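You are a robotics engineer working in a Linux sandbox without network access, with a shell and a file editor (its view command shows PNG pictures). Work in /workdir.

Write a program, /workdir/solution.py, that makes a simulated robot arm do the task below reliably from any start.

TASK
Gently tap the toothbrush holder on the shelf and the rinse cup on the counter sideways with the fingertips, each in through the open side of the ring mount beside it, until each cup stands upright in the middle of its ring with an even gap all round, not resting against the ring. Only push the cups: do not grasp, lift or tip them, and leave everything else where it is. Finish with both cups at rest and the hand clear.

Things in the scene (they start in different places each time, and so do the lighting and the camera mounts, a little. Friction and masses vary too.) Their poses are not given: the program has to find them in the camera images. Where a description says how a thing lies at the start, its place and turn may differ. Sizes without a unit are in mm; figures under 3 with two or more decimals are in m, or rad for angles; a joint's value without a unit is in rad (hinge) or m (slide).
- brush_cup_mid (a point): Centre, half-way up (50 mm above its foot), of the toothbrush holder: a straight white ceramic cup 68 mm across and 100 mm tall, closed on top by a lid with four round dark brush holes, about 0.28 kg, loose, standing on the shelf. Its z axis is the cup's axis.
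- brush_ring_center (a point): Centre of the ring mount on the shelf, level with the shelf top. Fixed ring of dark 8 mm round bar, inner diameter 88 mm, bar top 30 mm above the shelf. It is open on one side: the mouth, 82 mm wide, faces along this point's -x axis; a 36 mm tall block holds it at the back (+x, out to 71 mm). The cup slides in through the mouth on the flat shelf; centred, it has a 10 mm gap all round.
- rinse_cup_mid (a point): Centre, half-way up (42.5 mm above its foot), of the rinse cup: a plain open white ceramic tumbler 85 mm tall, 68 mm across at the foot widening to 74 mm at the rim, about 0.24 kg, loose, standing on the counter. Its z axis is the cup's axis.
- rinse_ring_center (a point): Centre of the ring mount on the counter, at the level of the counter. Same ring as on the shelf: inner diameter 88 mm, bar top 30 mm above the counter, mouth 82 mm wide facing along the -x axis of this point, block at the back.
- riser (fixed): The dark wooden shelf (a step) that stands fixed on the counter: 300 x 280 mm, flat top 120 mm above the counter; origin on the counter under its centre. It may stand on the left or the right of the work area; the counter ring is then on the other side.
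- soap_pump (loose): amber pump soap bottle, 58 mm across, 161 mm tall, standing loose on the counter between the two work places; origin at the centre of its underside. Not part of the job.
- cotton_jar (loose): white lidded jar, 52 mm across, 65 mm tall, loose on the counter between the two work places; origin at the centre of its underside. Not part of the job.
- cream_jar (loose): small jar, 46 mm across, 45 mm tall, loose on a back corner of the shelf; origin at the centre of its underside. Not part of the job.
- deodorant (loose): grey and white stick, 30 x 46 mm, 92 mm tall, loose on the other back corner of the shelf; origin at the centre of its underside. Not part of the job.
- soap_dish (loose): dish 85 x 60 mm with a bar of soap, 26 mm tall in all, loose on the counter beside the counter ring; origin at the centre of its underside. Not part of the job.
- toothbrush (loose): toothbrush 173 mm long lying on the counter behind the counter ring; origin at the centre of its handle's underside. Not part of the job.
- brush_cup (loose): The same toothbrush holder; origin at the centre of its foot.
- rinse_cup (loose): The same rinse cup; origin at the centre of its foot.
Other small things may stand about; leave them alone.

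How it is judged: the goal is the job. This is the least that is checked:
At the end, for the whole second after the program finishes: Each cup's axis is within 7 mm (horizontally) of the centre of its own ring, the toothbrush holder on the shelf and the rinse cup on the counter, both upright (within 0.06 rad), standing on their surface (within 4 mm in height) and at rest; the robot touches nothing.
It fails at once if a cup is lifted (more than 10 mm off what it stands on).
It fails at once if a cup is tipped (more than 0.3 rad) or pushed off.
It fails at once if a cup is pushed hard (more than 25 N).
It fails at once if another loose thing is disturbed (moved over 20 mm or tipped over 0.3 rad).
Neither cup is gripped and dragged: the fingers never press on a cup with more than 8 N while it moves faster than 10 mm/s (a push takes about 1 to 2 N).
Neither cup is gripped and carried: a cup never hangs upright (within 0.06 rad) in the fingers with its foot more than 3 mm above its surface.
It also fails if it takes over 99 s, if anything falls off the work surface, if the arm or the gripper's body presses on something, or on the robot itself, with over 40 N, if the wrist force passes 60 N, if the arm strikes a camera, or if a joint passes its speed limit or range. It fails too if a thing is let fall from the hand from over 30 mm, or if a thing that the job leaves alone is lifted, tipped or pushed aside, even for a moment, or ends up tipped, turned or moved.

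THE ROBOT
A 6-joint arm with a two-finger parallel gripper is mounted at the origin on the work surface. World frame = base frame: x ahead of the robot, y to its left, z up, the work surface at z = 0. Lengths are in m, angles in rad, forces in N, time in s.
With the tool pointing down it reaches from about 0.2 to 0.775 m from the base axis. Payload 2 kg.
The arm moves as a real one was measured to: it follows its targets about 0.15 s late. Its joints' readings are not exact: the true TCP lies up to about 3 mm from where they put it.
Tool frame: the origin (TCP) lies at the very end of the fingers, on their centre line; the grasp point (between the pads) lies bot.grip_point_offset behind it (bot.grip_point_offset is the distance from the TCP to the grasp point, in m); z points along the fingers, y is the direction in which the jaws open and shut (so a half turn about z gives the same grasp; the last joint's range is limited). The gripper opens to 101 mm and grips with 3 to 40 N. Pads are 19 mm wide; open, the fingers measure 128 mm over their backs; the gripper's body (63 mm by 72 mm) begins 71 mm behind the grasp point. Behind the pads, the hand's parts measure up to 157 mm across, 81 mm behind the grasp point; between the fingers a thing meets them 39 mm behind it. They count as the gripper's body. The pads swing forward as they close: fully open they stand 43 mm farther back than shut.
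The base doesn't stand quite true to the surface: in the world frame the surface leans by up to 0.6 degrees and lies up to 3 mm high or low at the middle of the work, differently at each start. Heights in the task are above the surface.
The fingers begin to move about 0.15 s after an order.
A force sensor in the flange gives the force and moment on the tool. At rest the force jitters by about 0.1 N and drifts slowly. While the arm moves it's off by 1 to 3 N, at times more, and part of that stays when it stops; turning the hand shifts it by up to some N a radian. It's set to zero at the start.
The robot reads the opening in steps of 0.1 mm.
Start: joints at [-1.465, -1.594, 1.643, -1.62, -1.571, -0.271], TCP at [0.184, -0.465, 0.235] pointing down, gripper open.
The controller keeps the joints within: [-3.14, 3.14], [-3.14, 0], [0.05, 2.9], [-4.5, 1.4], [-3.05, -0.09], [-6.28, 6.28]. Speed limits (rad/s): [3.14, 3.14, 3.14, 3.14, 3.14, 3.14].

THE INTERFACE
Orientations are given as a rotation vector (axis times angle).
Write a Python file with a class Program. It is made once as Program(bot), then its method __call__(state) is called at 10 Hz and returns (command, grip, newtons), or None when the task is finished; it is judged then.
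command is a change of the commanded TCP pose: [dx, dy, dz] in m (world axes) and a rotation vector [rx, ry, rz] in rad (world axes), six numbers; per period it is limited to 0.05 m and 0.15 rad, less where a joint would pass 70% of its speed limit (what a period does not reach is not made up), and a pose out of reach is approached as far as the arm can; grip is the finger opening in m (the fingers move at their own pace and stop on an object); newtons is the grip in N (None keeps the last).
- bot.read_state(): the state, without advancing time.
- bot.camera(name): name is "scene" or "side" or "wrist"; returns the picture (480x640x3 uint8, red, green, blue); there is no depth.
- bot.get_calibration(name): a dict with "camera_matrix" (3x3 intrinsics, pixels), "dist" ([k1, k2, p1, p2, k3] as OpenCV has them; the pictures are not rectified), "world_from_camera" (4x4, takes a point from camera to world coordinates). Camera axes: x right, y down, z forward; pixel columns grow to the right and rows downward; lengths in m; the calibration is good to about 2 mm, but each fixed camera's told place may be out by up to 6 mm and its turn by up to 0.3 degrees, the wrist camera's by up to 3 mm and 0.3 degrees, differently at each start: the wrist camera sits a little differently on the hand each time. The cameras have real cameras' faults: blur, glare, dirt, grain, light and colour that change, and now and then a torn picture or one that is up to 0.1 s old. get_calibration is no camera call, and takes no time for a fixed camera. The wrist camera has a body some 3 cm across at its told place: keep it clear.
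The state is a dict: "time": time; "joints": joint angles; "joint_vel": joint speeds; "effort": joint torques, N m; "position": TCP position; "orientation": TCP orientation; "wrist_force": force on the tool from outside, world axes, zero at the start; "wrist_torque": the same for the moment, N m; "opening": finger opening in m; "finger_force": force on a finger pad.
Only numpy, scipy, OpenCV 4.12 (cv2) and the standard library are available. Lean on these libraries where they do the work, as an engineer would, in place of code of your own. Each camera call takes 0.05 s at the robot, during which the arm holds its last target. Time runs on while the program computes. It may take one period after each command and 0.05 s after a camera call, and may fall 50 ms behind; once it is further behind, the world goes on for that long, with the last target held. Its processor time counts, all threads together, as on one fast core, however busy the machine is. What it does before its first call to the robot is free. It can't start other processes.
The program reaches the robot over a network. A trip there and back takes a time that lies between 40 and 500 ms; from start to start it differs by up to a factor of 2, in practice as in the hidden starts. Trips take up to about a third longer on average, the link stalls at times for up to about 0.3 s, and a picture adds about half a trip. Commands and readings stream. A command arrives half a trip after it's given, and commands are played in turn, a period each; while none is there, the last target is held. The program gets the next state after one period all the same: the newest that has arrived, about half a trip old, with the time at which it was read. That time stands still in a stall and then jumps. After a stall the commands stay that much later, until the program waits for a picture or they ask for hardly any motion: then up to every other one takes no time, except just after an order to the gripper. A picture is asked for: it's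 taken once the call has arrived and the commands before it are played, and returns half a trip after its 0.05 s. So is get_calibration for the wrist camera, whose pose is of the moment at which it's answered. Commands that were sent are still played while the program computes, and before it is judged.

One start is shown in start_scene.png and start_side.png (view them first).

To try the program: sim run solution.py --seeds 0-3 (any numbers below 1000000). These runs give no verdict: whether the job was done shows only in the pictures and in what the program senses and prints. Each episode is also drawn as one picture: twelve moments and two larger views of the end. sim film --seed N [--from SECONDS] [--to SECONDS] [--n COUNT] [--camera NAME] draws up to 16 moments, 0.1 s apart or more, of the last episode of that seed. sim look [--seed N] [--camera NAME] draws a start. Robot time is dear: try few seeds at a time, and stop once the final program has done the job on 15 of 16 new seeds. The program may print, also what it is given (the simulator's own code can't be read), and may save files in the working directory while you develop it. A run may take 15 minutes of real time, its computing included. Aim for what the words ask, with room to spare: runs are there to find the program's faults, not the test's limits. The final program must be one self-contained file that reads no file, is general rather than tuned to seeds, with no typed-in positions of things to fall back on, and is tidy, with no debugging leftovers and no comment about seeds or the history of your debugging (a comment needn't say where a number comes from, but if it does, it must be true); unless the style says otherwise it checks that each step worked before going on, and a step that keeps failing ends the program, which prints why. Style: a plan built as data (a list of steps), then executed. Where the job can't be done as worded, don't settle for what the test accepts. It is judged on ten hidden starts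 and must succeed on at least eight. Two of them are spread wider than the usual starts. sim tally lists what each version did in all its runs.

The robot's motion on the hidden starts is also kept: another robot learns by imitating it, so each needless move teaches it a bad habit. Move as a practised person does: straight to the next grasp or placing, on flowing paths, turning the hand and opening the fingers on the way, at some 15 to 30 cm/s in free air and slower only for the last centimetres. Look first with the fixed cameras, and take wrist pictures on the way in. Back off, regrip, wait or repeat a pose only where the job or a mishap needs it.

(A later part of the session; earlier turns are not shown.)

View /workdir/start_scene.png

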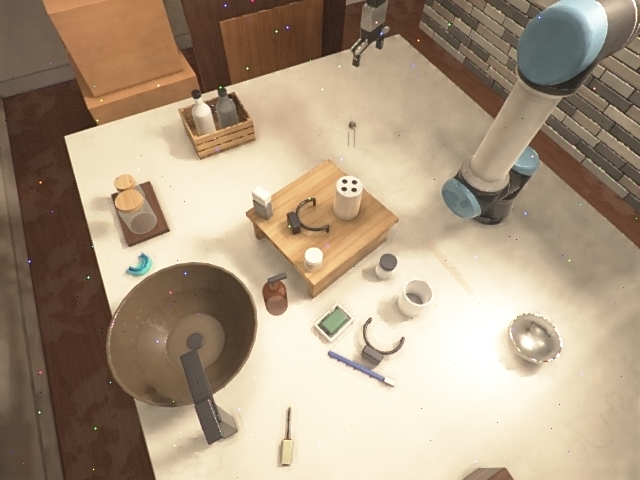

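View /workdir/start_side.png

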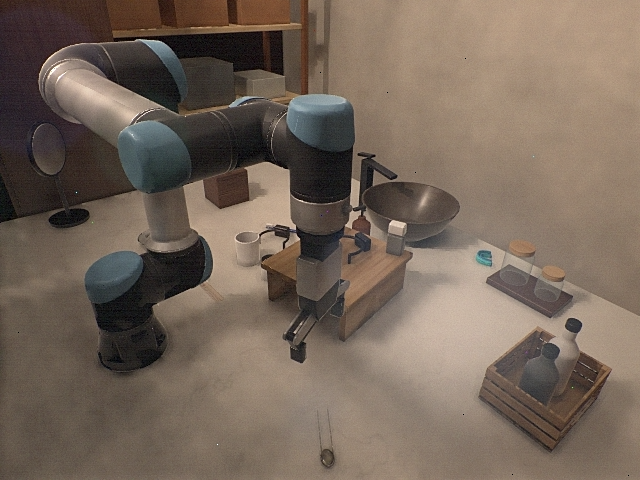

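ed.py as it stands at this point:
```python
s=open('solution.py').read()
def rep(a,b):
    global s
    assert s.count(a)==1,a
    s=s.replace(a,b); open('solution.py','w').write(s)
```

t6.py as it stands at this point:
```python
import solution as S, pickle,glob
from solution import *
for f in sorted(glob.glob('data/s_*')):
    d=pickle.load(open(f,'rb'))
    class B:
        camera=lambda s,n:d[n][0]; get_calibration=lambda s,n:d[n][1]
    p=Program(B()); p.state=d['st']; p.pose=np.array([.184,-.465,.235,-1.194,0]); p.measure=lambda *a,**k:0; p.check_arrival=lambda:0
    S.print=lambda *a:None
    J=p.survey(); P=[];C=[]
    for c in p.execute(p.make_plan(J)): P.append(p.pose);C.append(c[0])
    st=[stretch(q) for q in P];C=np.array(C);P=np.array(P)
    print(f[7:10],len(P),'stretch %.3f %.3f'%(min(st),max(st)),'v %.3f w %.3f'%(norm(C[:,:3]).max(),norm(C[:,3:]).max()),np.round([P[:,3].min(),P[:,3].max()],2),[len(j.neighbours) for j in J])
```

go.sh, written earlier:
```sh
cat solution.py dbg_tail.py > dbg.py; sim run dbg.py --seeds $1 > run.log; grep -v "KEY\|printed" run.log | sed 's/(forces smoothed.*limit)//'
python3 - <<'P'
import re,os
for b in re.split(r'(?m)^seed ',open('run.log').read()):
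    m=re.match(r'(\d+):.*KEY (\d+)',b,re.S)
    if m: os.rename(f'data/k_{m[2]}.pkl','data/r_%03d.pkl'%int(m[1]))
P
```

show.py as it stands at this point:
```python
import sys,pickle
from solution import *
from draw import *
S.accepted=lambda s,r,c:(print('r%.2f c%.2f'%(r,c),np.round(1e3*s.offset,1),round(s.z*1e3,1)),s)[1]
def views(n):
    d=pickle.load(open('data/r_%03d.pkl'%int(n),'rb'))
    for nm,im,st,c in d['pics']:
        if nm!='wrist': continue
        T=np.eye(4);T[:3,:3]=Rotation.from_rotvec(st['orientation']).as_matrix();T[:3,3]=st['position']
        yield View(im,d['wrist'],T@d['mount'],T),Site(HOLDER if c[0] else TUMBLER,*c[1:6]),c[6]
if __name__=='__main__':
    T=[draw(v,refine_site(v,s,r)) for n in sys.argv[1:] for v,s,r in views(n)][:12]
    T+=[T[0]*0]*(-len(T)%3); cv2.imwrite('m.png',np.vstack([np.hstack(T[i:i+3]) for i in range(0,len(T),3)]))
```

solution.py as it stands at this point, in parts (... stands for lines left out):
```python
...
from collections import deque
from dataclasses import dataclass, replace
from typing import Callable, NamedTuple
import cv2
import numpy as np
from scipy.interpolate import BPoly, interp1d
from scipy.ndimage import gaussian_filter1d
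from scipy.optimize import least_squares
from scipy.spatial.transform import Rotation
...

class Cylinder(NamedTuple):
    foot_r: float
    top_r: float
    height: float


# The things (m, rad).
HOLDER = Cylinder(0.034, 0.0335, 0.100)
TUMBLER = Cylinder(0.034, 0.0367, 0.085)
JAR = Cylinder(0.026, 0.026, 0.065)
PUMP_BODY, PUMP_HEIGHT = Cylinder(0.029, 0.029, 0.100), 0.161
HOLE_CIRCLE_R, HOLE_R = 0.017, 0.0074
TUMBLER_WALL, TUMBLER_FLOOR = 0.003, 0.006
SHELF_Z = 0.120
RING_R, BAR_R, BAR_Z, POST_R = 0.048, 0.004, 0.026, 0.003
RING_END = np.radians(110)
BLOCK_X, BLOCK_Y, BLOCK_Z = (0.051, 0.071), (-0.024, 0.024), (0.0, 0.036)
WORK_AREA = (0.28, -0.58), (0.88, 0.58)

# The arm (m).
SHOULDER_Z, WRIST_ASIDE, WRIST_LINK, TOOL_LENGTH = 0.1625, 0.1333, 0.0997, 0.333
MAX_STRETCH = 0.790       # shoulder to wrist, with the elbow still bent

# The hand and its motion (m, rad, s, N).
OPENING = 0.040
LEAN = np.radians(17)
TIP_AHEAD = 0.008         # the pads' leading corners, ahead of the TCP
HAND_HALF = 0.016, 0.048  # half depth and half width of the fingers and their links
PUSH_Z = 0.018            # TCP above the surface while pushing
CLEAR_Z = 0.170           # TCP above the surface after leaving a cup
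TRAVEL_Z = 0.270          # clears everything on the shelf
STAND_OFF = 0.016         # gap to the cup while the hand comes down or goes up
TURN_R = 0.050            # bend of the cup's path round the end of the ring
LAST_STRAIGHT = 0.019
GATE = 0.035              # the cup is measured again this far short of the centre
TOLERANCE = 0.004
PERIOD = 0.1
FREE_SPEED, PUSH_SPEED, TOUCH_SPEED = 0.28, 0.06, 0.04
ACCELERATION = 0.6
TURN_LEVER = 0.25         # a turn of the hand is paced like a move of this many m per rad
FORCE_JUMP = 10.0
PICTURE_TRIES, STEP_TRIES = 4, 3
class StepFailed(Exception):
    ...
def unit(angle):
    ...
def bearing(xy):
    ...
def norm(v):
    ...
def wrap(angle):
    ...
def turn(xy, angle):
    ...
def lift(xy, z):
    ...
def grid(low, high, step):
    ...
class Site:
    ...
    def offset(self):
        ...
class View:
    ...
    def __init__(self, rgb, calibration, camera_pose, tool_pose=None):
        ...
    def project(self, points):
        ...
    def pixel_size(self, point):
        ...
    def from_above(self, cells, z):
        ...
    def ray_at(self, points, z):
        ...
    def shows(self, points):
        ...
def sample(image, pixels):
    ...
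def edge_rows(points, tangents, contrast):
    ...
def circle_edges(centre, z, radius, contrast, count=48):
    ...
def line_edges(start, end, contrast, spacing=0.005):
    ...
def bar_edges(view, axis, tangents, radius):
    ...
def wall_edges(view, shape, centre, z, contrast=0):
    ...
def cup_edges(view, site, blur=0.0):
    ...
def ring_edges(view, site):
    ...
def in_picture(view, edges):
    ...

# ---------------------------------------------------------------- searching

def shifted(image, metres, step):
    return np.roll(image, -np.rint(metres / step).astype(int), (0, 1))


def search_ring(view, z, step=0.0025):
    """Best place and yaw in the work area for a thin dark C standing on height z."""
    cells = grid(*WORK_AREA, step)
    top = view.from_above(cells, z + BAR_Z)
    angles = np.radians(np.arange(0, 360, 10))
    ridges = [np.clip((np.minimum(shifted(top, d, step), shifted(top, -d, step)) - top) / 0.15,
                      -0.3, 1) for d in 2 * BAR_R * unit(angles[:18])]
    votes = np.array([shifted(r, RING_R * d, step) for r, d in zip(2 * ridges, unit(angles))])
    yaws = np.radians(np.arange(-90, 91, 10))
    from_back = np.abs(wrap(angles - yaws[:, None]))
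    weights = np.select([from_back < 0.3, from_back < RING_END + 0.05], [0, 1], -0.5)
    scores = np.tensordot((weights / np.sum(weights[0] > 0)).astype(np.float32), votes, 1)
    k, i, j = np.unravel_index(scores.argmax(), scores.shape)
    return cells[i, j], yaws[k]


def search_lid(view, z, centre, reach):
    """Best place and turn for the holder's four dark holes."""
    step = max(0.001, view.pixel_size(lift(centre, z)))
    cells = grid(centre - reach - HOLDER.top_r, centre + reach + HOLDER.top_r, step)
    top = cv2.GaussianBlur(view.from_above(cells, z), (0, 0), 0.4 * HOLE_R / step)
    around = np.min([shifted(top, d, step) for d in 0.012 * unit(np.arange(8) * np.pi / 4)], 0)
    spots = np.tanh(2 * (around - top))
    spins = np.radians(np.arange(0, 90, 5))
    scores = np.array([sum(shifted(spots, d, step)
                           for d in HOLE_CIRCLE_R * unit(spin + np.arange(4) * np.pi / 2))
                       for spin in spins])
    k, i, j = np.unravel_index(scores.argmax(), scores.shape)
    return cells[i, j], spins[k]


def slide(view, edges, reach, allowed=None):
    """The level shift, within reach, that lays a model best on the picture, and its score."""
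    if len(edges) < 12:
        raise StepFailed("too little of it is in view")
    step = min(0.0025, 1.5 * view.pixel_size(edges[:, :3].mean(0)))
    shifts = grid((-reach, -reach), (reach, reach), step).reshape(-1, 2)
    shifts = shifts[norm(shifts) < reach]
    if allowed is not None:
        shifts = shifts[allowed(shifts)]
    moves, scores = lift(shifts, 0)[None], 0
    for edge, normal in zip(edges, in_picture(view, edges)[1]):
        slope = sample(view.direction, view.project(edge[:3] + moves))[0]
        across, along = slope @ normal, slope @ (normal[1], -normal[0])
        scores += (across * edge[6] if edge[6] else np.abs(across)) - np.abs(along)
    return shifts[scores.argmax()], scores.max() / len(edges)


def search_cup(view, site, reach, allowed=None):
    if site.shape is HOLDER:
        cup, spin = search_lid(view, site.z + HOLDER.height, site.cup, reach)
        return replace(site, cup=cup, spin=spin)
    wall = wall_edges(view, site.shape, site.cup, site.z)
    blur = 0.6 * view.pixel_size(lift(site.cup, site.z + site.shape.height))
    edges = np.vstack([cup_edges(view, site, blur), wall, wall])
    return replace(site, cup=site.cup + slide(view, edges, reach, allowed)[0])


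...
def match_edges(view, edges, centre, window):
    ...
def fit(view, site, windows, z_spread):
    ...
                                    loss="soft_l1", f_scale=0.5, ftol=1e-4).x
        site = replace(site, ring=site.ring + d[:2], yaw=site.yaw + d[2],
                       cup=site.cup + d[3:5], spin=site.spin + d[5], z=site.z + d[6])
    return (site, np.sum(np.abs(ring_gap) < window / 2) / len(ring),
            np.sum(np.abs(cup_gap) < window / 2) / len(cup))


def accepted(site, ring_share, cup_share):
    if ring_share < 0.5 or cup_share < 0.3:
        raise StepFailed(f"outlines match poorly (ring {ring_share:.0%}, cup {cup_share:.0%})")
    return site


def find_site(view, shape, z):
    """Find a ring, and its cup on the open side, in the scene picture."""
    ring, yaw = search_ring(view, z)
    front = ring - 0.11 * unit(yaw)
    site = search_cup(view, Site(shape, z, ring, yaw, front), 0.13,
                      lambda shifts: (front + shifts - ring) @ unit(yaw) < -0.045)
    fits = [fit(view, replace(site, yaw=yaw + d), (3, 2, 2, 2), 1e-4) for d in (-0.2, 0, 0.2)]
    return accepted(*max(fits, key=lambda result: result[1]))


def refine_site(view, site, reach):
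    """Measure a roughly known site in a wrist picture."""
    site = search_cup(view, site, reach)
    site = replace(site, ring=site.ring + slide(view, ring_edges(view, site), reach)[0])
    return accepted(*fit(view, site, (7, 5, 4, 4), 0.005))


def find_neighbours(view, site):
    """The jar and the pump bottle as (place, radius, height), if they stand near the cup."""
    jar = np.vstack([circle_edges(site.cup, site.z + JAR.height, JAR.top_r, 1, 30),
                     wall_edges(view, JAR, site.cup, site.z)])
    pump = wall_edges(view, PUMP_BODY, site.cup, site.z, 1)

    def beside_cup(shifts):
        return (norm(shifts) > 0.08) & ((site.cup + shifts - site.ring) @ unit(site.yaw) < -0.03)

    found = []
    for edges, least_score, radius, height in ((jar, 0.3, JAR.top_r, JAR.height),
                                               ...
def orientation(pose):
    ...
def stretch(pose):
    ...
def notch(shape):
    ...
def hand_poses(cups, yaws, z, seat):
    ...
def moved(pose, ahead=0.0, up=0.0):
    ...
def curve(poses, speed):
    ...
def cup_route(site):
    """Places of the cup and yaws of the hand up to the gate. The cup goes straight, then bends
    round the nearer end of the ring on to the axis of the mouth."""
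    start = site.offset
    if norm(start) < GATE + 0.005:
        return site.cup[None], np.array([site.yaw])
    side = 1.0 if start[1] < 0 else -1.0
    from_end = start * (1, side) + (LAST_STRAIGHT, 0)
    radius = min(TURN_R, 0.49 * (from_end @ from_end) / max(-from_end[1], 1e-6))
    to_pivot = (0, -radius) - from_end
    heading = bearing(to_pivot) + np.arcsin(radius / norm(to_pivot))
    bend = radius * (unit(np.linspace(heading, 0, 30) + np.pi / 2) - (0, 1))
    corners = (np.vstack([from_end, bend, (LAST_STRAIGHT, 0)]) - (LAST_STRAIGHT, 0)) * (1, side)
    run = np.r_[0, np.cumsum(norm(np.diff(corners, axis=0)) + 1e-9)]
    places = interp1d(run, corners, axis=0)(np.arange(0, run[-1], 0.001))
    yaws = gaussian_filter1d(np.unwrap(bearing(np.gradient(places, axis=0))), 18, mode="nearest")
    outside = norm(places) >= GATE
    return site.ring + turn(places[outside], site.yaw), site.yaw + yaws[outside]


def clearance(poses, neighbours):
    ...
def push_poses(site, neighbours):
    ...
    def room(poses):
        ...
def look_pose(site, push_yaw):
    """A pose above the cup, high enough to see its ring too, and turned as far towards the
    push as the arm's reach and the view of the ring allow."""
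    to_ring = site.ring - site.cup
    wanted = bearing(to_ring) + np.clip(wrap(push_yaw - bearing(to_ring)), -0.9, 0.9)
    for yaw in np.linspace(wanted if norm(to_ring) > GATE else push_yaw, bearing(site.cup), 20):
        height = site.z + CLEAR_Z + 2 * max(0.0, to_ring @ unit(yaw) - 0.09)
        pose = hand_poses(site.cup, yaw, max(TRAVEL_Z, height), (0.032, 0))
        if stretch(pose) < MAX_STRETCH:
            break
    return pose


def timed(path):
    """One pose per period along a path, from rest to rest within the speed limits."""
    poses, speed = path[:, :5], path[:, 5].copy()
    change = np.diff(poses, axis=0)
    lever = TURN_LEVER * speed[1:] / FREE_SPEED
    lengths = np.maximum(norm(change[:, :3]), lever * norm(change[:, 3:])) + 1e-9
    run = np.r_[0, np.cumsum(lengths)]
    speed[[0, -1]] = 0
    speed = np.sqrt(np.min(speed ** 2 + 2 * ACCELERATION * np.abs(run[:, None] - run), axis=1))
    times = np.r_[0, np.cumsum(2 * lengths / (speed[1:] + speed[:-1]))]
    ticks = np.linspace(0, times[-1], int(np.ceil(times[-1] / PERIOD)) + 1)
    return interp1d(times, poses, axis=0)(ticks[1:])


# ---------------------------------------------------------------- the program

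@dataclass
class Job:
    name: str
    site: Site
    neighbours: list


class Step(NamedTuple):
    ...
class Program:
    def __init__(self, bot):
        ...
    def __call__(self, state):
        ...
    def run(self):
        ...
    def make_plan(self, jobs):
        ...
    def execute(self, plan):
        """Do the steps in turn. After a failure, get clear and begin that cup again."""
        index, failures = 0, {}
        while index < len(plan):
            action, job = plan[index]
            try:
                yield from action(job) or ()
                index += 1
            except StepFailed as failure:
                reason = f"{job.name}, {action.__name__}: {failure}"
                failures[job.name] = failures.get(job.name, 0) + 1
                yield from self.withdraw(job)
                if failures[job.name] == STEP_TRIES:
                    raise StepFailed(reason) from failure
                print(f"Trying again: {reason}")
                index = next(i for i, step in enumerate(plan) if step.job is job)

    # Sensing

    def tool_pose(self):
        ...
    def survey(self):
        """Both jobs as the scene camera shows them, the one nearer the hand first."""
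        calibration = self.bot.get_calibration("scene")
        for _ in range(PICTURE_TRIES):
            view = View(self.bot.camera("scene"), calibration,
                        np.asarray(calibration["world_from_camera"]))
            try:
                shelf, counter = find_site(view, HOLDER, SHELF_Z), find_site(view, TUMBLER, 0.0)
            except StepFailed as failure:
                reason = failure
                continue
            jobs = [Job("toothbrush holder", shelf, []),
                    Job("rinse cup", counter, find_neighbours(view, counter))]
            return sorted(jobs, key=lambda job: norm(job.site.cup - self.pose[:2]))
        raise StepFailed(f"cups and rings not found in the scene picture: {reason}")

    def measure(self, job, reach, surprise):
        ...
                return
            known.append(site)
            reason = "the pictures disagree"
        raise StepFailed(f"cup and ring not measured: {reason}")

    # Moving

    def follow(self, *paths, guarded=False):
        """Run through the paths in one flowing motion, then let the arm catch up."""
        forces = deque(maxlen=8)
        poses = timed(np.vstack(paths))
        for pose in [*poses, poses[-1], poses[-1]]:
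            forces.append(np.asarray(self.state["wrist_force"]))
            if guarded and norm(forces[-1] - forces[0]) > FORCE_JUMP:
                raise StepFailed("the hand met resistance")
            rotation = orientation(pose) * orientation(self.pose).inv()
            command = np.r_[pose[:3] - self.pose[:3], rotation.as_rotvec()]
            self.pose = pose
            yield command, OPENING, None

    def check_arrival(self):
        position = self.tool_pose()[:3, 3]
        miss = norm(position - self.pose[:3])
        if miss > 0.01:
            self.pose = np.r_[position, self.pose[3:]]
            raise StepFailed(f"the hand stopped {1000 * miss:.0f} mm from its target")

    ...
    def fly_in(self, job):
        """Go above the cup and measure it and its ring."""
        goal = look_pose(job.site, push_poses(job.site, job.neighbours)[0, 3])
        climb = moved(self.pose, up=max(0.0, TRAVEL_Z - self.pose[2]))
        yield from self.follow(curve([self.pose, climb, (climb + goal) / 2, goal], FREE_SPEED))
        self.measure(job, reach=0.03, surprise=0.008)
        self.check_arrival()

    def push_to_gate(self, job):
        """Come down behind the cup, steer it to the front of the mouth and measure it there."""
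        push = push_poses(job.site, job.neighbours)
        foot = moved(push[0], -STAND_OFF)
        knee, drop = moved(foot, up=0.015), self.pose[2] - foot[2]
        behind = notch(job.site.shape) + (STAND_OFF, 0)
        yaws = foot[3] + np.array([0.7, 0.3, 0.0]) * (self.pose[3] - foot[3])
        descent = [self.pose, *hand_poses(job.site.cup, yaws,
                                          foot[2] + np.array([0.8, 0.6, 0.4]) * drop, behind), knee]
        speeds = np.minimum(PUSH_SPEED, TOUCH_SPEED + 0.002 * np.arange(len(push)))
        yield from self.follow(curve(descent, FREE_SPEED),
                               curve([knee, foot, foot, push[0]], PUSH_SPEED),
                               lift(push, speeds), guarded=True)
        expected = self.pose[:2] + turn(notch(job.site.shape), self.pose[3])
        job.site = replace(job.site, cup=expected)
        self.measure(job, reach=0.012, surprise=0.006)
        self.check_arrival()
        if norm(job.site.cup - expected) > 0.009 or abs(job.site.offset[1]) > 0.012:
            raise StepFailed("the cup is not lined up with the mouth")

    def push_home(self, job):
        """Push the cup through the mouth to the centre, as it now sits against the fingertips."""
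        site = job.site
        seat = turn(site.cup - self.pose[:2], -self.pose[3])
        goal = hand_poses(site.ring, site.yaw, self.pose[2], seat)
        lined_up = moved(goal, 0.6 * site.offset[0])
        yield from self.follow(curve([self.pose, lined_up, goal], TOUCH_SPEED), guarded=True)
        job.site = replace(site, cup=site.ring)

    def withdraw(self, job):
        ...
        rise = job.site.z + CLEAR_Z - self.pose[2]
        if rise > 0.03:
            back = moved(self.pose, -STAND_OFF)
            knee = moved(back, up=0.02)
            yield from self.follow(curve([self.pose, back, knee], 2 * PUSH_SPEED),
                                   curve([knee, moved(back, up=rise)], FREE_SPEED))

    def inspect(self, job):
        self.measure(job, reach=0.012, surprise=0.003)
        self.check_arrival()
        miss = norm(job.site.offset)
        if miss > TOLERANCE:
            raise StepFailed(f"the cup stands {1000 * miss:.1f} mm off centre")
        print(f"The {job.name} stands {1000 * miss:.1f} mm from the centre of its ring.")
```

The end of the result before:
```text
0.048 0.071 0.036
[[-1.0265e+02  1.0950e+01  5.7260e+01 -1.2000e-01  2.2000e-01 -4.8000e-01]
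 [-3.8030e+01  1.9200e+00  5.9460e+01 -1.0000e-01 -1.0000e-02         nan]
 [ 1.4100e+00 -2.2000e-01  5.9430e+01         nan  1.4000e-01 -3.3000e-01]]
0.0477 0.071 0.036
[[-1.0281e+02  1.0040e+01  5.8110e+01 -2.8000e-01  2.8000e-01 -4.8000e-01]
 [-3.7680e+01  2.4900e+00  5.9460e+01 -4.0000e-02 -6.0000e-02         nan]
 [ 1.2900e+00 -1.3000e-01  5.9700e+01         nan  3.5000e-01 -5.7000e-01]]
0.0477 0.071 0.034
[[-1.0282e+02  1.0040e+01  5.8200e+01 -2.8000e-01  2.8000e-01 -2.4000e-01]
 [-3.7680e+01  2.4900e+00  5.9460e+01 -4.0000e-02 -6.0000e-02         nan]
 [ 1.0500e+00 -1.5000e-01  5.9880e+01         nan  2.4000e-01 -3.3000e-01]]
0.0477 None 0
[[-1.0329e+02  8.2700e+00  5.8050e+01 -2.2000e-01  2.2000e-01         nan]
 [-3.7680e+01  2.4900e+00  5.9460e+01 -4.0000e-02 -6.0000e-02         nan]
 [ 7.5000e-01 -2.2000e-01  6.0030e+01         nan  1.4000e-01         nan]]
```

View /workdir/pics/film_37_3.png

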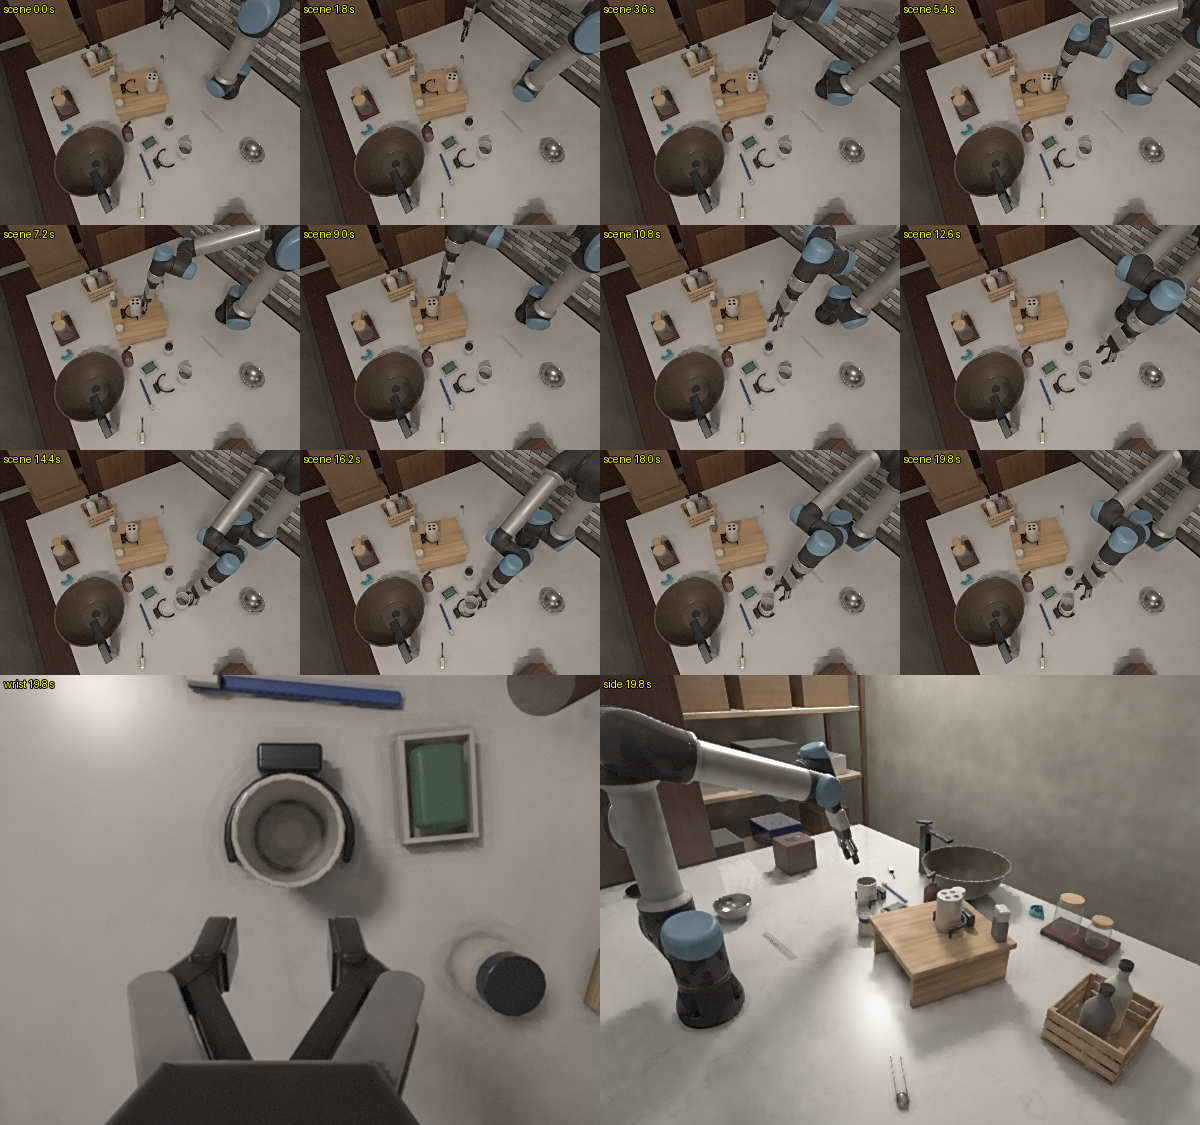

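```bash
cd /workdir; python3 - <<'E'
from ed import rep
rep("= 0.048, 0.004, 0.026, 0.003","= 0.0477, 0.004, 0.026, 0.003")
rep("(0.051, 0.071), (-0.024, 0.024), (0.0, 0.036)","(0.051, 0.0705), (-0.024, 0.024), (0.0, 0.034)")
rep("# The things (m, rad).","# The things, as their outlines show in pictures (m, rad).")
rep("to_ring @ unit(yaw) - 0.09)","to_ring @ unit(yaw) - 0.08)")
rep('''        self.measure(job, reach=0.012, surprise=0.006)
''','''        yaw = job.site.yaw
        self.measure(job, reach=0.012, surprise=0.006)
        job.site = replace(job.site, yaw=yaw)   # from here the cup hides the ring's ends
''')
E
bash go.sh 1,6,20,22
```

```text
seed 1: ran (21.79 s, 0.27 s of it while the program computed)
  peaks : {'wrist_N': 1.39, 'joint_speed': 0.32}
       fit r0.91 c0.88 ring(661.4 -171.3) yaw 20.1 z 120.0 off(-54.0 -97.2)
       fit r0.88 c0.81 ring(506.7 331.3) yaw -8.6 z -0.0 off(-106.2 -17.1)
       fit r0.91 c0.98 ring(657.9 -173.2) yaw 20.7 z 119.0 off(-56.2 -99.1)
      t 3.3 seat [26.2  1.3] Fjump 5.3
       fit r0.97 c0.88 ring(659.6 -174.5) yaw 14.9 z 120.9 off(-37.7 -3.6)
      t 7.9 seat [34.3  1.6] Fjump 4.0
       fit r0.90 c0.98 ring(659.0 -173.1) yaw 20.1 z 120.6 off(-0.5 -0.6)
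      t 10.8 seat [49.6  2.5] Fjump 2.5
    The toothbrush holder stands 0.8 mm from the centre of its ring.
       fit r0.98 c0.92 ring(503.0 335.0) yaw -9.1 z 1.1 off(-106.1 -18.2)
      t 13.8 seat [28.6  3.9] Fjump 2.6
       fit r1.00 c0.76 ring(505.3 333.9) yaw -9.1 z 1.6 off(-40.0 0.3)
      t 17.3 seat [34.8  2.5] Fjump 2.2
       fit r0.92 c0.92 ring(504.1 334.5) yaw -9.0 z 2.2 off(0.8 -0.0)
      t 20.2 seat [50.3  2.7] Fjump 1.7
    The rinse cup stands 0.8 mm from the centre of its ring.
seed 6: ran (21.18 s, 0.2 s of it while the program computed)
  peaks : {'wrist_N': 1.69, 'joint_speed': 0.43}
       fit r0.93 c0.97 ring(527.1 150.9) yaw -39.5 z 120.0 off(-137.8 41.5)
       fit r0.92 c0.49 ring(488.3 -237.2) yaw -0.3 z -0.0 off(-113.7 21.9)
       fit r0.94 c0.49 ring(488.6 -232.8) yaw -0.0 z 3.8 off(-114.9 21.8)
      t 2.3 seat [30.1  3.3] Fjump 4.2
       fit r1.00 c0.74 ring(487.0 -237.8) yaw -0.0 z 5.8 off(-34.4 6.1)
      t 6.1 seat [35.7 -1.5] Fjump 3.3
       fit r0.93 c0.88 ring(485.3 -236.6) yaw -1.0 z 6.9 off(1.0 -0.3)
      t 9.0 seat [51.  -0.6] Fjump 2.1
    The rinse cup stands 1.1 mm from the centre of its ring.
       fit r0.95 c1.00 ring(523.9 152.0) yaw -41.3 z 125.6 off(-137.5 38.0)
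      t 12.2 seat [30.6 -1. ] Fjump 3.8
       fit r1.00 c0.96 ring(525.3 150.7) yaw -41.3 z 126.5 off(-37.9 1.8)
      t 16.5 seat [35.1 -1.1] Fjump 1.8
       fit r0.88 c0.99 ring(524.3 151.9) yaw -40.0 z 126.9 off(0.8 -0.5)
      t 19.4 seat [50.3 -1.3] Fjump 2.0
    The toothbrush holder stands 0.9 mm from the centre of its ring.
seed 20: ran (19.72 s, 0.49 s of it while the program computed)
  peaks : {'wrist_N': 1.17, 'joint_speed': 0.27}
       fit r0.95 c0.89 ring(550.9 -275.4) yaw -20.5 z 120.0 off(-100.2 -39.2)
       fit r0.93 c0.96 ring(585.5 127.3) yaw 31.9 z -0.0 off(-122.2 -10.3)
       fit r0.96 c0.98 ring(555.9 -264.9) yaw -19.0 z 123.9 off(-100.6 -38.5)
      t 2.7 seat [38.3  7.5] Fjump 6.5
       fit r1.00 c0.88 ring(555.1 -269.7) yaw -22.9 z 124.4 off(-37.2 -1.0)
      t 6.2 seat [34.7 -0.1] Fjump 2.2
       fit r0.92 c0.98 ring(553.5 -268.3) yaw -19.8 z 125.2 off(0.7 -0.4)
      t 9.1 seat [49.4  0.3] Fjump 2.9
    The toothbrush holder stands 0.8 mm from the centre of its ring.
       fit r0.98 c0.99 ring(584.9 133.8) yaw 32.3 z -0.4 off(-121.5 -9.8)
      t 11.2 seat [36.3  5. ] Fjump 4.2
       fit r0.98 c0.87 ring(587.4 132.5) yaw 32.3 z 1.6 off(-37.7 1.7)
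      t 15.0 seat [35.8  0.7] Fjump 1.8
       fit r0.98 c0.94 ring(585.1 132.3) yaw 32.1 z 2.6 off(1.1 -0.4)
      t 18.1 seat [50.9  1.4] Fjump 2.2
    The rinse cup stands 1.2 mm from the centre of its ring.
seed 22: ran (21.77 s, 0.17 s of it while the program computed)
  peaks : {'wrist_N': 1.66, 'joint_speed': 0.29}
       fit r0.94 c0.97 ring(639.3 -136.9) yaw 27.7 z 120.0 off(-111.0 -94.5)
       fit r0.90 c0.86 ring(585.9 218.4) yaw 12.5 z -0.0 off(-114.3 -8.5)
       fit r0.96 c1.00 ring(648.0 -138.9) yaw 27.9 z 117.4 off(-114.0 -95.8)
      t 3.3 seat [32.3 -8.6] Fjump 3.3
       fit r0.97 c0.85 ring(649.7 -141.2) yaw 22.9 z 118.9 off(-37.0 -3.7)
      t 7.9 seat [34.3 -0. ] Fjump 2.9
       fit r0.92 c0.96 ring(647.9 -141.2) yaw 28.0 z 119.0 off(1.7 -0.3)
      t 11.0 seat [50.3  0.5] Fjump 2.5
    The toothbrush holder stands 1.7 mm from the centre of its ring.
       fit r0.96 c0.99 ring(593.5 216.8) yaw 12.6 z -2.6 off(-116.7 -8.4)
      t 13.4 seat [36.4 -3.6] Fjump 1.6
       fit r0.96 c0.86 ring(595.1 216.2) yaw 12.6 z -3.1 off(-36.9 -0.1)
      t 17.1 seat [35.8  0.2] Fjump 2.1
       fit r0.95 c0.99 ring(593.4 216.0) yaw 13.0 z -0.7 off(1.2 -0.1)
      t 20.1 seat [51.3  0.3] Fjump 1.3
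    The rinse cup stands 1.2 mm from the centre of its ring.
seed 1 drawn, picture: /workdir/pics/film_41_1.png
seed 6 drawn, picture: /workdir/pics/film_41_6.png
seed 20 drawn, picture: /workdir/pics/film_41_20.png
seed 22 drawn, picture: /workdir/pics/film_41_22.png
4 run
```

```bash
cd /workdir; python3 show.py 6 22; sim film --seed 1 --from 4 --to 10 --n 12 --camera side
```

View /workdir/m.png

```text
r0.94 c0.49 [-114.9   21.8] 3.8
r1.00 c0.74 [-34.4   6.1] 5.8
r0.93 c0.88 [ 1.  -0.3] 6.9
r0.95 c1.00 [-137.5   38. ] 125.6
r1.00 c0.96 [-37.9   1.8] 126.5
r0.88 c0.99 [ 0.8 -0.5] 126.9
r0.96 c1.00 [-114.   -95.8] 117.4
r0.97 c0.85 [-37.   -3.7] 118.9
r0.92 c0.96 [ 1.7 -0.3] 119.0
r0.96 c0.99 [-116.7   -8.4] -2.6
r0.96 c0.86 [-36.9  -0.1] -3.1
r0.95 c0.99 [ 1.2 -0.1] -0.7
picture: /workdir/pics/part_0_1.png
```

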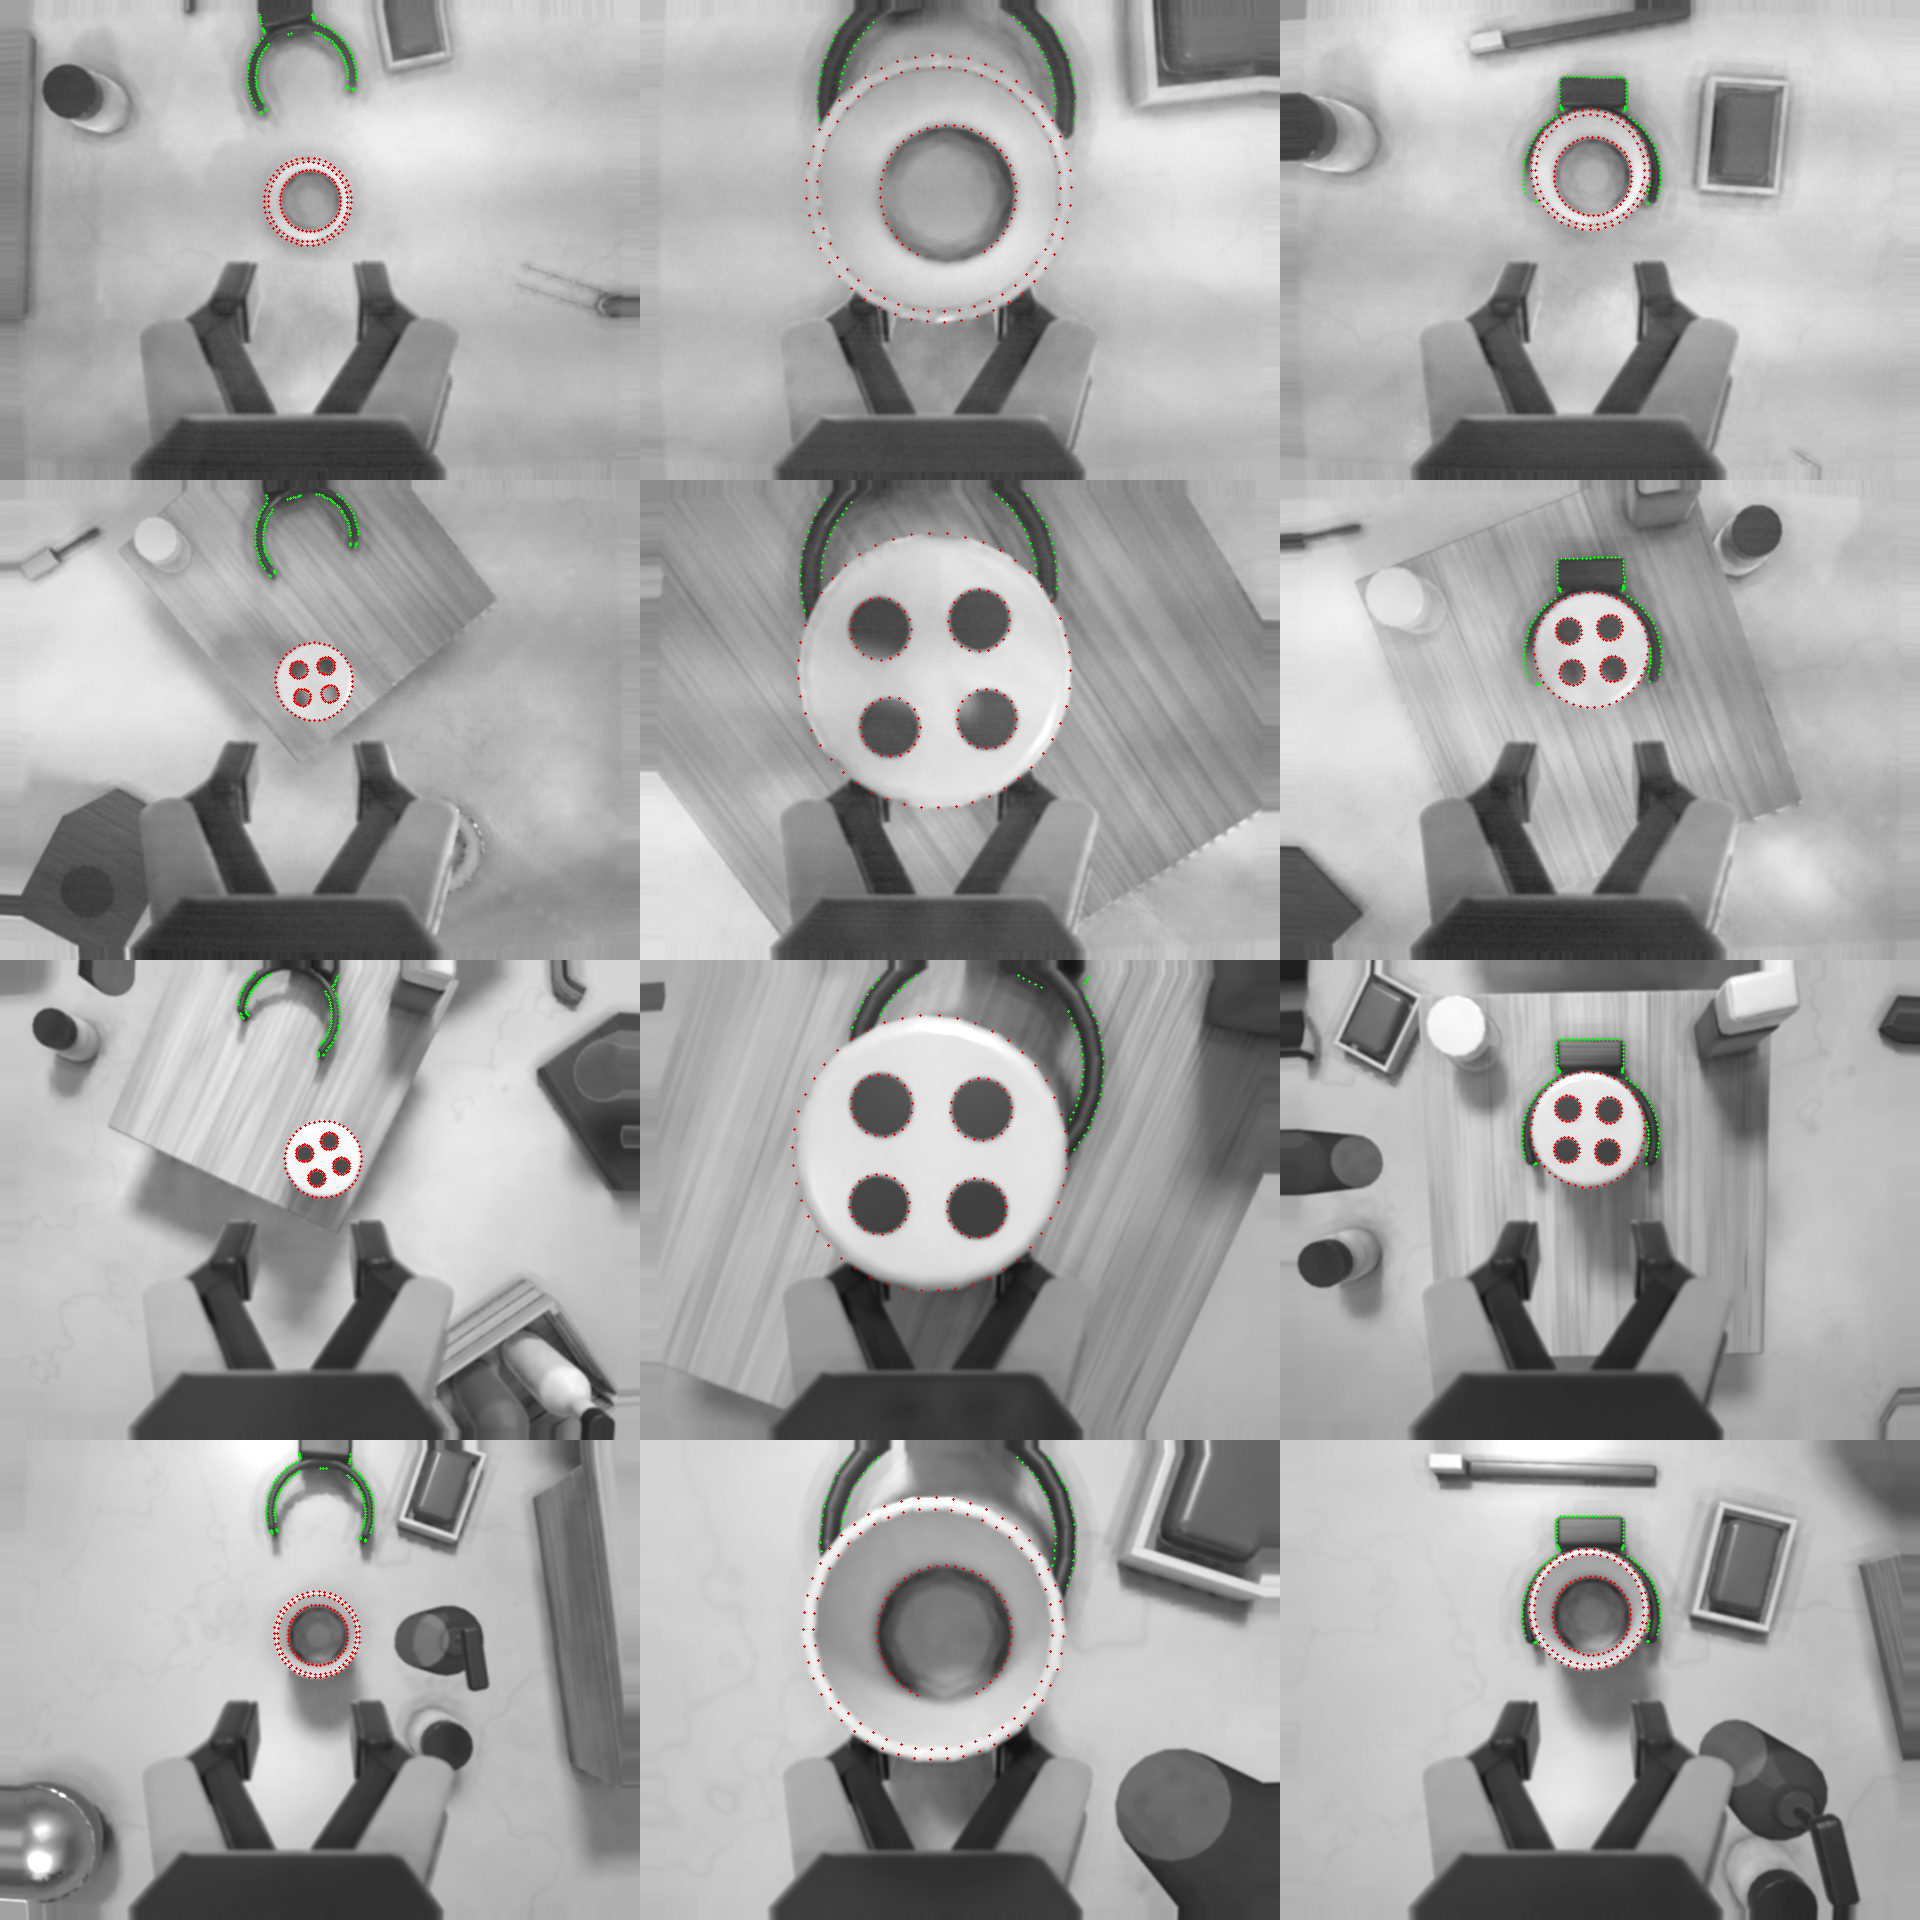

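```bash
cd /workdir; python3 - <<'E'
import ed
from ed import rep
def between(a,b): return ed.s[ed.s.index(a):ed.s.index(b)]
rep('''def search_ring(view, z, step=0.0025):
    """Best place and yaw in the work area for a thin dark C standing on height z."""
''','''def search_ring(view, z, allowed, step=0.0025):
    """Best allowed place and yaw for a thin dark C standing on height z."""
''')
rep('''votes, 1)
''','''votes, 1)
    scores[:, ~allowed(cells)] = -1
''')
rep('''def search_lid(view, z, centre, reach):
    """Best place and turn for the holder's four dark holes."""
    step = max(0.001, view.pixel_size(lift(centre, z)))
    cells = grid(centre - reach - HOLDER.top_r, centre + reach + HOLDER.top_r, step)
''','''def search_lid(view, z, low, high, step):
    """Best place and turn for the holder's four dark holes at height z."""
    cells = grid(low, high, step)
''')
rep("step = min(0.0025, 1.5 * view.pixel_size(edges[:, :3].mean(0)))","step = np.clip(1.5 * view.pixel_size(edges[:, :3].mean(0)), reach / 75, 0.0025)")
rep('''        cup, spin = search_lid(view, site.z + HOLDER.height, site.cup, reach)
        return replace(site, cup=cup, spin=spin)
''','''        span = reach + HOLDER.top_r
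        _, spin = search_lid(view, site.z + HOLDER.height, site.cup - span, site.cup + span, 0.001)
        site = replace(site, spin=spin)
''')
rep(between("def accepted","def refine_site"),'''def accepted(site, ring_share, cup_share):
    if ring_share < 0.4 or cup_share < 0.25:
        raise StepFailed(f"outlines match poorly (ring {ring_share:.0%}, cup {cup_share:.0%})")
    return site


def find_sites(view):
    """The shelf's and the counter's site in the scene picture. The holder's lid is the surest
    mark: its ring is near it, and the other ring is well to one side, its cup at its mouth."""
    def fitted(site):
        fits = [fit(view, replace(site, yaw=site.yaw + d), (3, 3, 2.5, 2.5), 1e-4)
                for d in (-0.25, 0, 0.25)]
        return accepted(*max(fits, key=lambda result: result[1]))

    holder, spin = search_lid(view, SHELF_Z + HOLDER.height, *WORK_AREA, 0.002)
    ring, yaw = search_ring(view, SHELF_Z, lambda cells: (norm(cells - holder) > 0.05)
                            & (norm(cells - holder) < 0.2))
    shelf = fitted(Site(HOLDER, SHELF_Z, ring, yaw, holder, spin))

    behind = view.ray_at(lift([shelf.ring], SHELF_Z), 0.0)
    ring, yaw = search_ring(view, 0.0, lambda cells: (norm(cells - behind) > 0.12)
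                            & (np.abs(cells[..., 1] - shelf.ring[1]) > 0.18))
    front = ring - 0.11 * unit(yaw)
    counter = search_cup(view, Site(TUMBLER, 0.0, ring, yaw, front), 0.12,
                         lambda shifts: (front + shifts - ring) @ unit(yaw) < -0.045)
    return shelf, fitted(counter)


''')
rep("find_site(view, HOLDER, SHELF_Z), find_site(view, TUMBLER, 0.0)","find_sites(view)")
rep("(0.28, -0.58), (0.88, 0.58)","(0.22, -0.58), (0.86, 0.58)")
rep("LAST_STRAIGHT = 0.019","LAST_STRAIGHT = 0.019, 0.040  # least and most; the more room, the longer")
rep('''    from_end = start * (1, side) + (LAST_STRAIGHT, 0)
''','''    straight = np.array([np.clip(-start[0] - 0.4 * abs(start[1]) - 0.04, *LAST_STRAIGHT), 0])
    from_end = start * (1, side) + straight
''')
rep("(LAST_STRAIGHT, 0)]) - (LAST_STRAIGHT, 0))","straight]) - straight)")
rep('''    neighbours: list
''','''    neighbours: list
    failures: int = 0
    done: bool = False
''')
rep(between("        index, failures = 0, {}","    # Sensing"),'''        index = 0
        while index < len(plan):
            action, job = plan[index]
            try:
                if not job.done:
                    yield from action(job) or ()
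                index += 1
            except StepFailed as failure:
                reason = f"{job.name}, {action.__name__}: {failure}"
                job.failures += 1
                yield from self.withdraw(job)
                if job.failures == STEP_TRIES:
                    raise StepFailed(reason) from failure
                print(f"Trying again: {reason}")
                index = next(i for i, step in enumerate(plan) if step.job is job)

''')
rep(between("    def follow(","    def check_arrival"),'''    def follow(self, *paths, pushing=None):
        """Run through the paths in one flowing motion, then let the arm catch up. When
        `pushing` a job's cup, watch the force and keep track of where the cup should be."""
        forces = deque(maxlen=8)
        for pose in timed(np.vstack(paths)):
            if pushing:
                forces.append(np.asarray(self.state["wrist_force"]))
                if norm(forces[-1] - forces[0]) > FORCE_JUMP:
                    raise StepFailed("the hand met resistance")
                site = pushing.site
                if pose[2] < site.z + 2 * PUSH_Z:
                    pushing.site = replace(site, cup=pose[:2] + turn(notch(site.shape), pose[3]))
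            rotation = orientation(pose) * orientation(self.pose).inv()
            command = np.r_[pose[:3] - self.pose[:3], rotation.as_rotvec()]
            self.pose = pose
            yield command, OPENING, None
        for _ in range(10):
            yield np.zeros(6), OPENING, None
            if norm(self.state["position"] - self.pose[:3]) < 0.003:
                break

''')
rep('''lift(push, speeds), guarded=True)
        expected = self.pose[:2] + turn(notch(job.site.shape), self.pose[3])
        job.site = replace(job.site, cup=expected)
        yaw = job.site.yaw
        self.measure(job, reach=0.012, surprise=0.006)
        job.site = replace(job.site, yaw=yaw) ''','''lift(push, speeds), pushing=job)
        expected = job.site
        self.measure(job, reach=0.012, surprise=0.006)
        job.site = replace(job.site, yaw=expected.yaw) ''')
rep("job.site.cup - expected)","job.site.cup - expected.cup)")
rep('''TOUCH_SPEED), guarded=True)''','''TOUCH_SPEED), pushing=job)''')
rep('''[0, 3])
        climb''','''[0, 3])
        goal = moved(goal, -0.02 * job.failures, 0.04 * job.failures)   # a new view for a new try
        climb''')
rep('''surprise=0.008)
        self.check_arrival()
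''','''surprise=0.008)
        self.check_arrival()
        if norm(job.site.offset) < TOLERANCE:
            self.inspect(job)
''')
rep('''    def inspect(self, job):
''','''    def inspect(self, job):
        """Check from above that the cup stands in the middle of its ring."""
''')
rep('''        print(f"The {job''','''        job.done = True
        print(f"The {job''')
E
cat > t8.py <<'E'
from show import *
import glob
L=[]; S.accepted=lambda s,r,c:(L.append((r,c)),s)[1]
rng=np.random.default_rng(0)
def degrade(im):
    Y,X=np.mgrid[:480,:640]; g=np.exp(-((X-rng.uniform(220,420))**2+(Y-rng.uniform(120,380))**2)/2/60**2)[...,None]*.6
    return np.clip((cv2.GaussianBlur(im,(0,0),.8)*(1-g)+255*g)*rng.uniform(.6,1.2)+rng.normal(0,4,im.shape),0,255).astype(np.uint8)
for f in sorted(glob.glob('data/s_*')):
    im,c=pickle.load(open(f,'rb'))['scene']; L.clear()
    A=find_sites(View(im,c,c['world_from_camera'])); B=find_sites(View(degrade(im),c,c['world_from_camera']))
    print(f[7:10],*[(np.rint(1e3*a.offset).tolist(),round(np.degrees(a.yaw))) for a in A],np.round(L,2).ravel(),[(round(1e3*norm(a.cup-b.cup)),round(1e3*norm(a.ring-b.ring))) for a,b in zip(A,B)])
E=[]
for n in (1,2,3,6,20,22):
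    d=pickle.load(open('data/r_%03d.pkl'%n,'rb'))
    for (v,s,r),p in zip(views(n),d['pics'][1:]):
        a=refine_site(v,s,r); b=refine_site(View(degrade(p[1]),d['wrist'],v.tool_pose@d['mount'],v.tool_pose),s,r)
        E.append((1e3*norm(a.cup-a.ring-b.cup+b.ring),1e3*abs(a.z-b.z),*L[-2],*L[-1]))
print(np.round(np.percentile(E,[0,50,90,100],axis=0),2))
E
OPENBLAS_NUM_THREADS=1 python3 t8.py;  OPENBLAS_NUM_THREADS=1 python3 t6.py | awk '{print $5}' | sort | tail -3
```

```text
000 ([-118.0, -4.0], -10) ([-103.0, -13.0], 4) [0.63 1.   0.93 0.89 0.61 1.   0.89 0.54] [(0, 1), (1, 0)]
001 ([-54.0, -97.0], 20) ([-107.0, -17.0], -9) [0.93 0.91 0.91 0.84 0.91 0.91 0.91 0.66] [(0, 0), (0, 0)]
002 ([-103.0, 23.0], -10) ([-95.0, -6.0], -45) [0.96 0.98 0.99 0.87 0.96 0.99 0.97 0.53] [(0, 0), (1, 0)]
003 ([-106.0, 23.0], -19) ([-96.0, 12.0], -4) [0.92 1.   0.96 0.85 0.9  0.99 0.95 0.6 ] [(0, 0), (1, 0)]
004 ([-106.0, -94.0], -26) ([-88.0, -21.0], 4) [0.74 0.98 0.98 0.69 0.71 0.98 0.97 0.53] [(0, 1), (0, 0)]
005 ([-73.0, 13.0], -2) ([-103.0, 10.0], -11) [0.83 1.   0.91 0.96 0.8  1.   0.89 0.85] [(0, 0), (0, 0)]
006 ([-138.0, 41.0], -40) ([-113.0, 22.0], 0) [0.95 0.98 0.92 0.57 0.93 0.98 0.91 0.47] [(0, 0), (0, 0)]
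007 ([-85.0, -61.0], -30) ([-93.0, 7.0], 19) [0.97 0.97 0.93 0.89 0.95 0.9  0.93 0.64] [(0, 0), (0, 0)]
008 ([-106.0, 89.0], 15) ([-99.0, 7.0], -3) [0.8  0.99 0.99 0.69 0.88 0.98 0.99 0.54] [(0, 0), (1, 0)]
009 ([-89.0, 49.0], -35) ([-94.0, -12.0], 35) [0.99 0.98 0.97 0.91 0.97 0.98 0.99 0.76] [(0, 0), (0, 0)]
010 ([-141.0, -71.0], 7) ([-94.0, -20.0], 41) [0.76 1.   0.91 0.96 0.59 1.   0.87 0.67] [(0, 0), (0, 0)]
011 ([-135.0, -29.0], -15) ([-101.0, 18.0], -51) [0.88 1.   0.96 0.64 0.93 0.97 0.92 0.5 ] [(0, 0), (1, 0)]
012 ([-105.0, 14.0], -16) ([-87.0, -16.0], -8) [0.92 1.   0.98 0.77 0.83 0.99 0.97 0.58] [(0, 0), (1, 0)]
013 ([-83.0, -11.0], -15) ([-117.0, 19.0], -21) [0.91 1.   0.84 0.9  0.91 1.   0.8  0.72] [(0, 0), (0, 0)]
014 ([-75.0, -12.0], -18) ([-96.0, 27.0], 8) [0.88 1.   0.99 0.85 0.86 1.   0.99 0.66] [(0, 0), (0, 0)]
015 ([-113.0, -85.0], 6) ([-109.0, 2.0], 19) [0.9  0.98 0.97 0.61 0.89 0.95 0.94 0.44] [(0, 0), (1, 0)]
016 ([-91.0, 45.0], -14) ([-114.0, -7.0], 19) [0.93 1.   0.96 0.72 0.85 0.98 0.91 0.48] [(0, 0), (1, 0)]
017 ([-84.0, -40.0], -16) ([-99.0, -28.0], 7) [0.8  1.   0.9  0.92 0.8  1.   0.91 0.54] [(0, 0), (1, 0)]
018 ([-94.0, 3.0], 4) ([-96.0, 6.0], -12) [0.97 0.97 0.85 0.81 0.95 0.98 0.85 0.65] [(0, 0), (1, 0)]
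019 ([-82.0, 15.0], -11) ([-104.0, 6.0], -26) [0.95 1.   0.99 0.87 0.85 1.   0.95 0.63] [(0, 0), (0, 0)]
020 ([-100.0, -39.0], -21) ([-122.0, -10.0], 32) [0.95 0.89 0.92 1.   0.92 0.88 0.96 0.74] [(0, 0), (1, 0)]
021 ([-92.0, 109.0], 42) ([-114.0, 27.0], -20) [0.83 1.   0.99 0.72 0.83 0.97 0.99 0.5 ] [(0, 0), (1, 0)]
022 ([-111.0, -94.0], 28) ([-114.0, -8.0], 13) [0.95 1.   0.9  0.98 0.93 0.99 0.89 0.75] [(0, 0), (0, 0)]
023 ([-86.0, 49.0], -32) ([-96.0, 8.0], -21) [0.85 1.   0.91 0.61 0.8  0.99 0.92 0.5 ] [(0, 0), (1, 0)]
024 ([-78.0, -12.0], -10) ([-108.0, -7.0], -5) [0.99 1.   0.93 0.77 0.97 0.9  0.91 0.63] [(0, 0), (0, 0)]
025 ([-115.0, 37.0], -23) ([-90.0, -14.0], 27) [0.91 0.95 0.94 0.84 0.77 0.93 0.94 0.53] [(0, 0), (1, 0)]
026 ([-93.0, 59.0], 35) ([-89.0, -9.0], -2) [0.79 0.84 0.95 0.91 0.79 0.84 0.97 0.61] [(0, 1), (1, 0)]
027 ([-126.0, 21.0], -20) ([-110.0, 16.0], -29) [0.91 0.99 0.97 0.9  0.85 0.98 0.98 0.65] [(0, 0), (0, 0)]
028 ([-93.0, 30.0], 1) ([-101.0, 6.0], 42) [0.96 1.   0.97 0.89 0.95 0.98 0.96 0.5 ] [(0, 0), (2, 0)]
029 ([-75.0, 2.0], 18) ([-103.0, -27.0], 22) [0.81 1.   0.96 0.75 0.75 1.   0.95 0.54] [(0, 0), (1, 0)]
030 ([-92.0, 38.0], 8) ([-93.0, -1.0], -31) [0.92 1.   0.97 0.79 0.94 1.   0.96 0.6 ] [(0, 0), (1, 0)]
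031 ([-128.0, 45.0], 7) ([-110.0, -32.0], -15) [0.98 0.82 0.85 0.85 0.99 0.81 0.89 0.75] [(0, 0), (0, 0)]
[[0.01 0.   0.56 0.49 0.78 0.47]
 [0.06 0.12 0.96 0.96 0.96 0.92]
 [0.24 0.44 1.   1.   0.99 1.  ]
 [3.28 0.83 1.   1.   1.   1.  ]]
0.765
0.777
0.810
```

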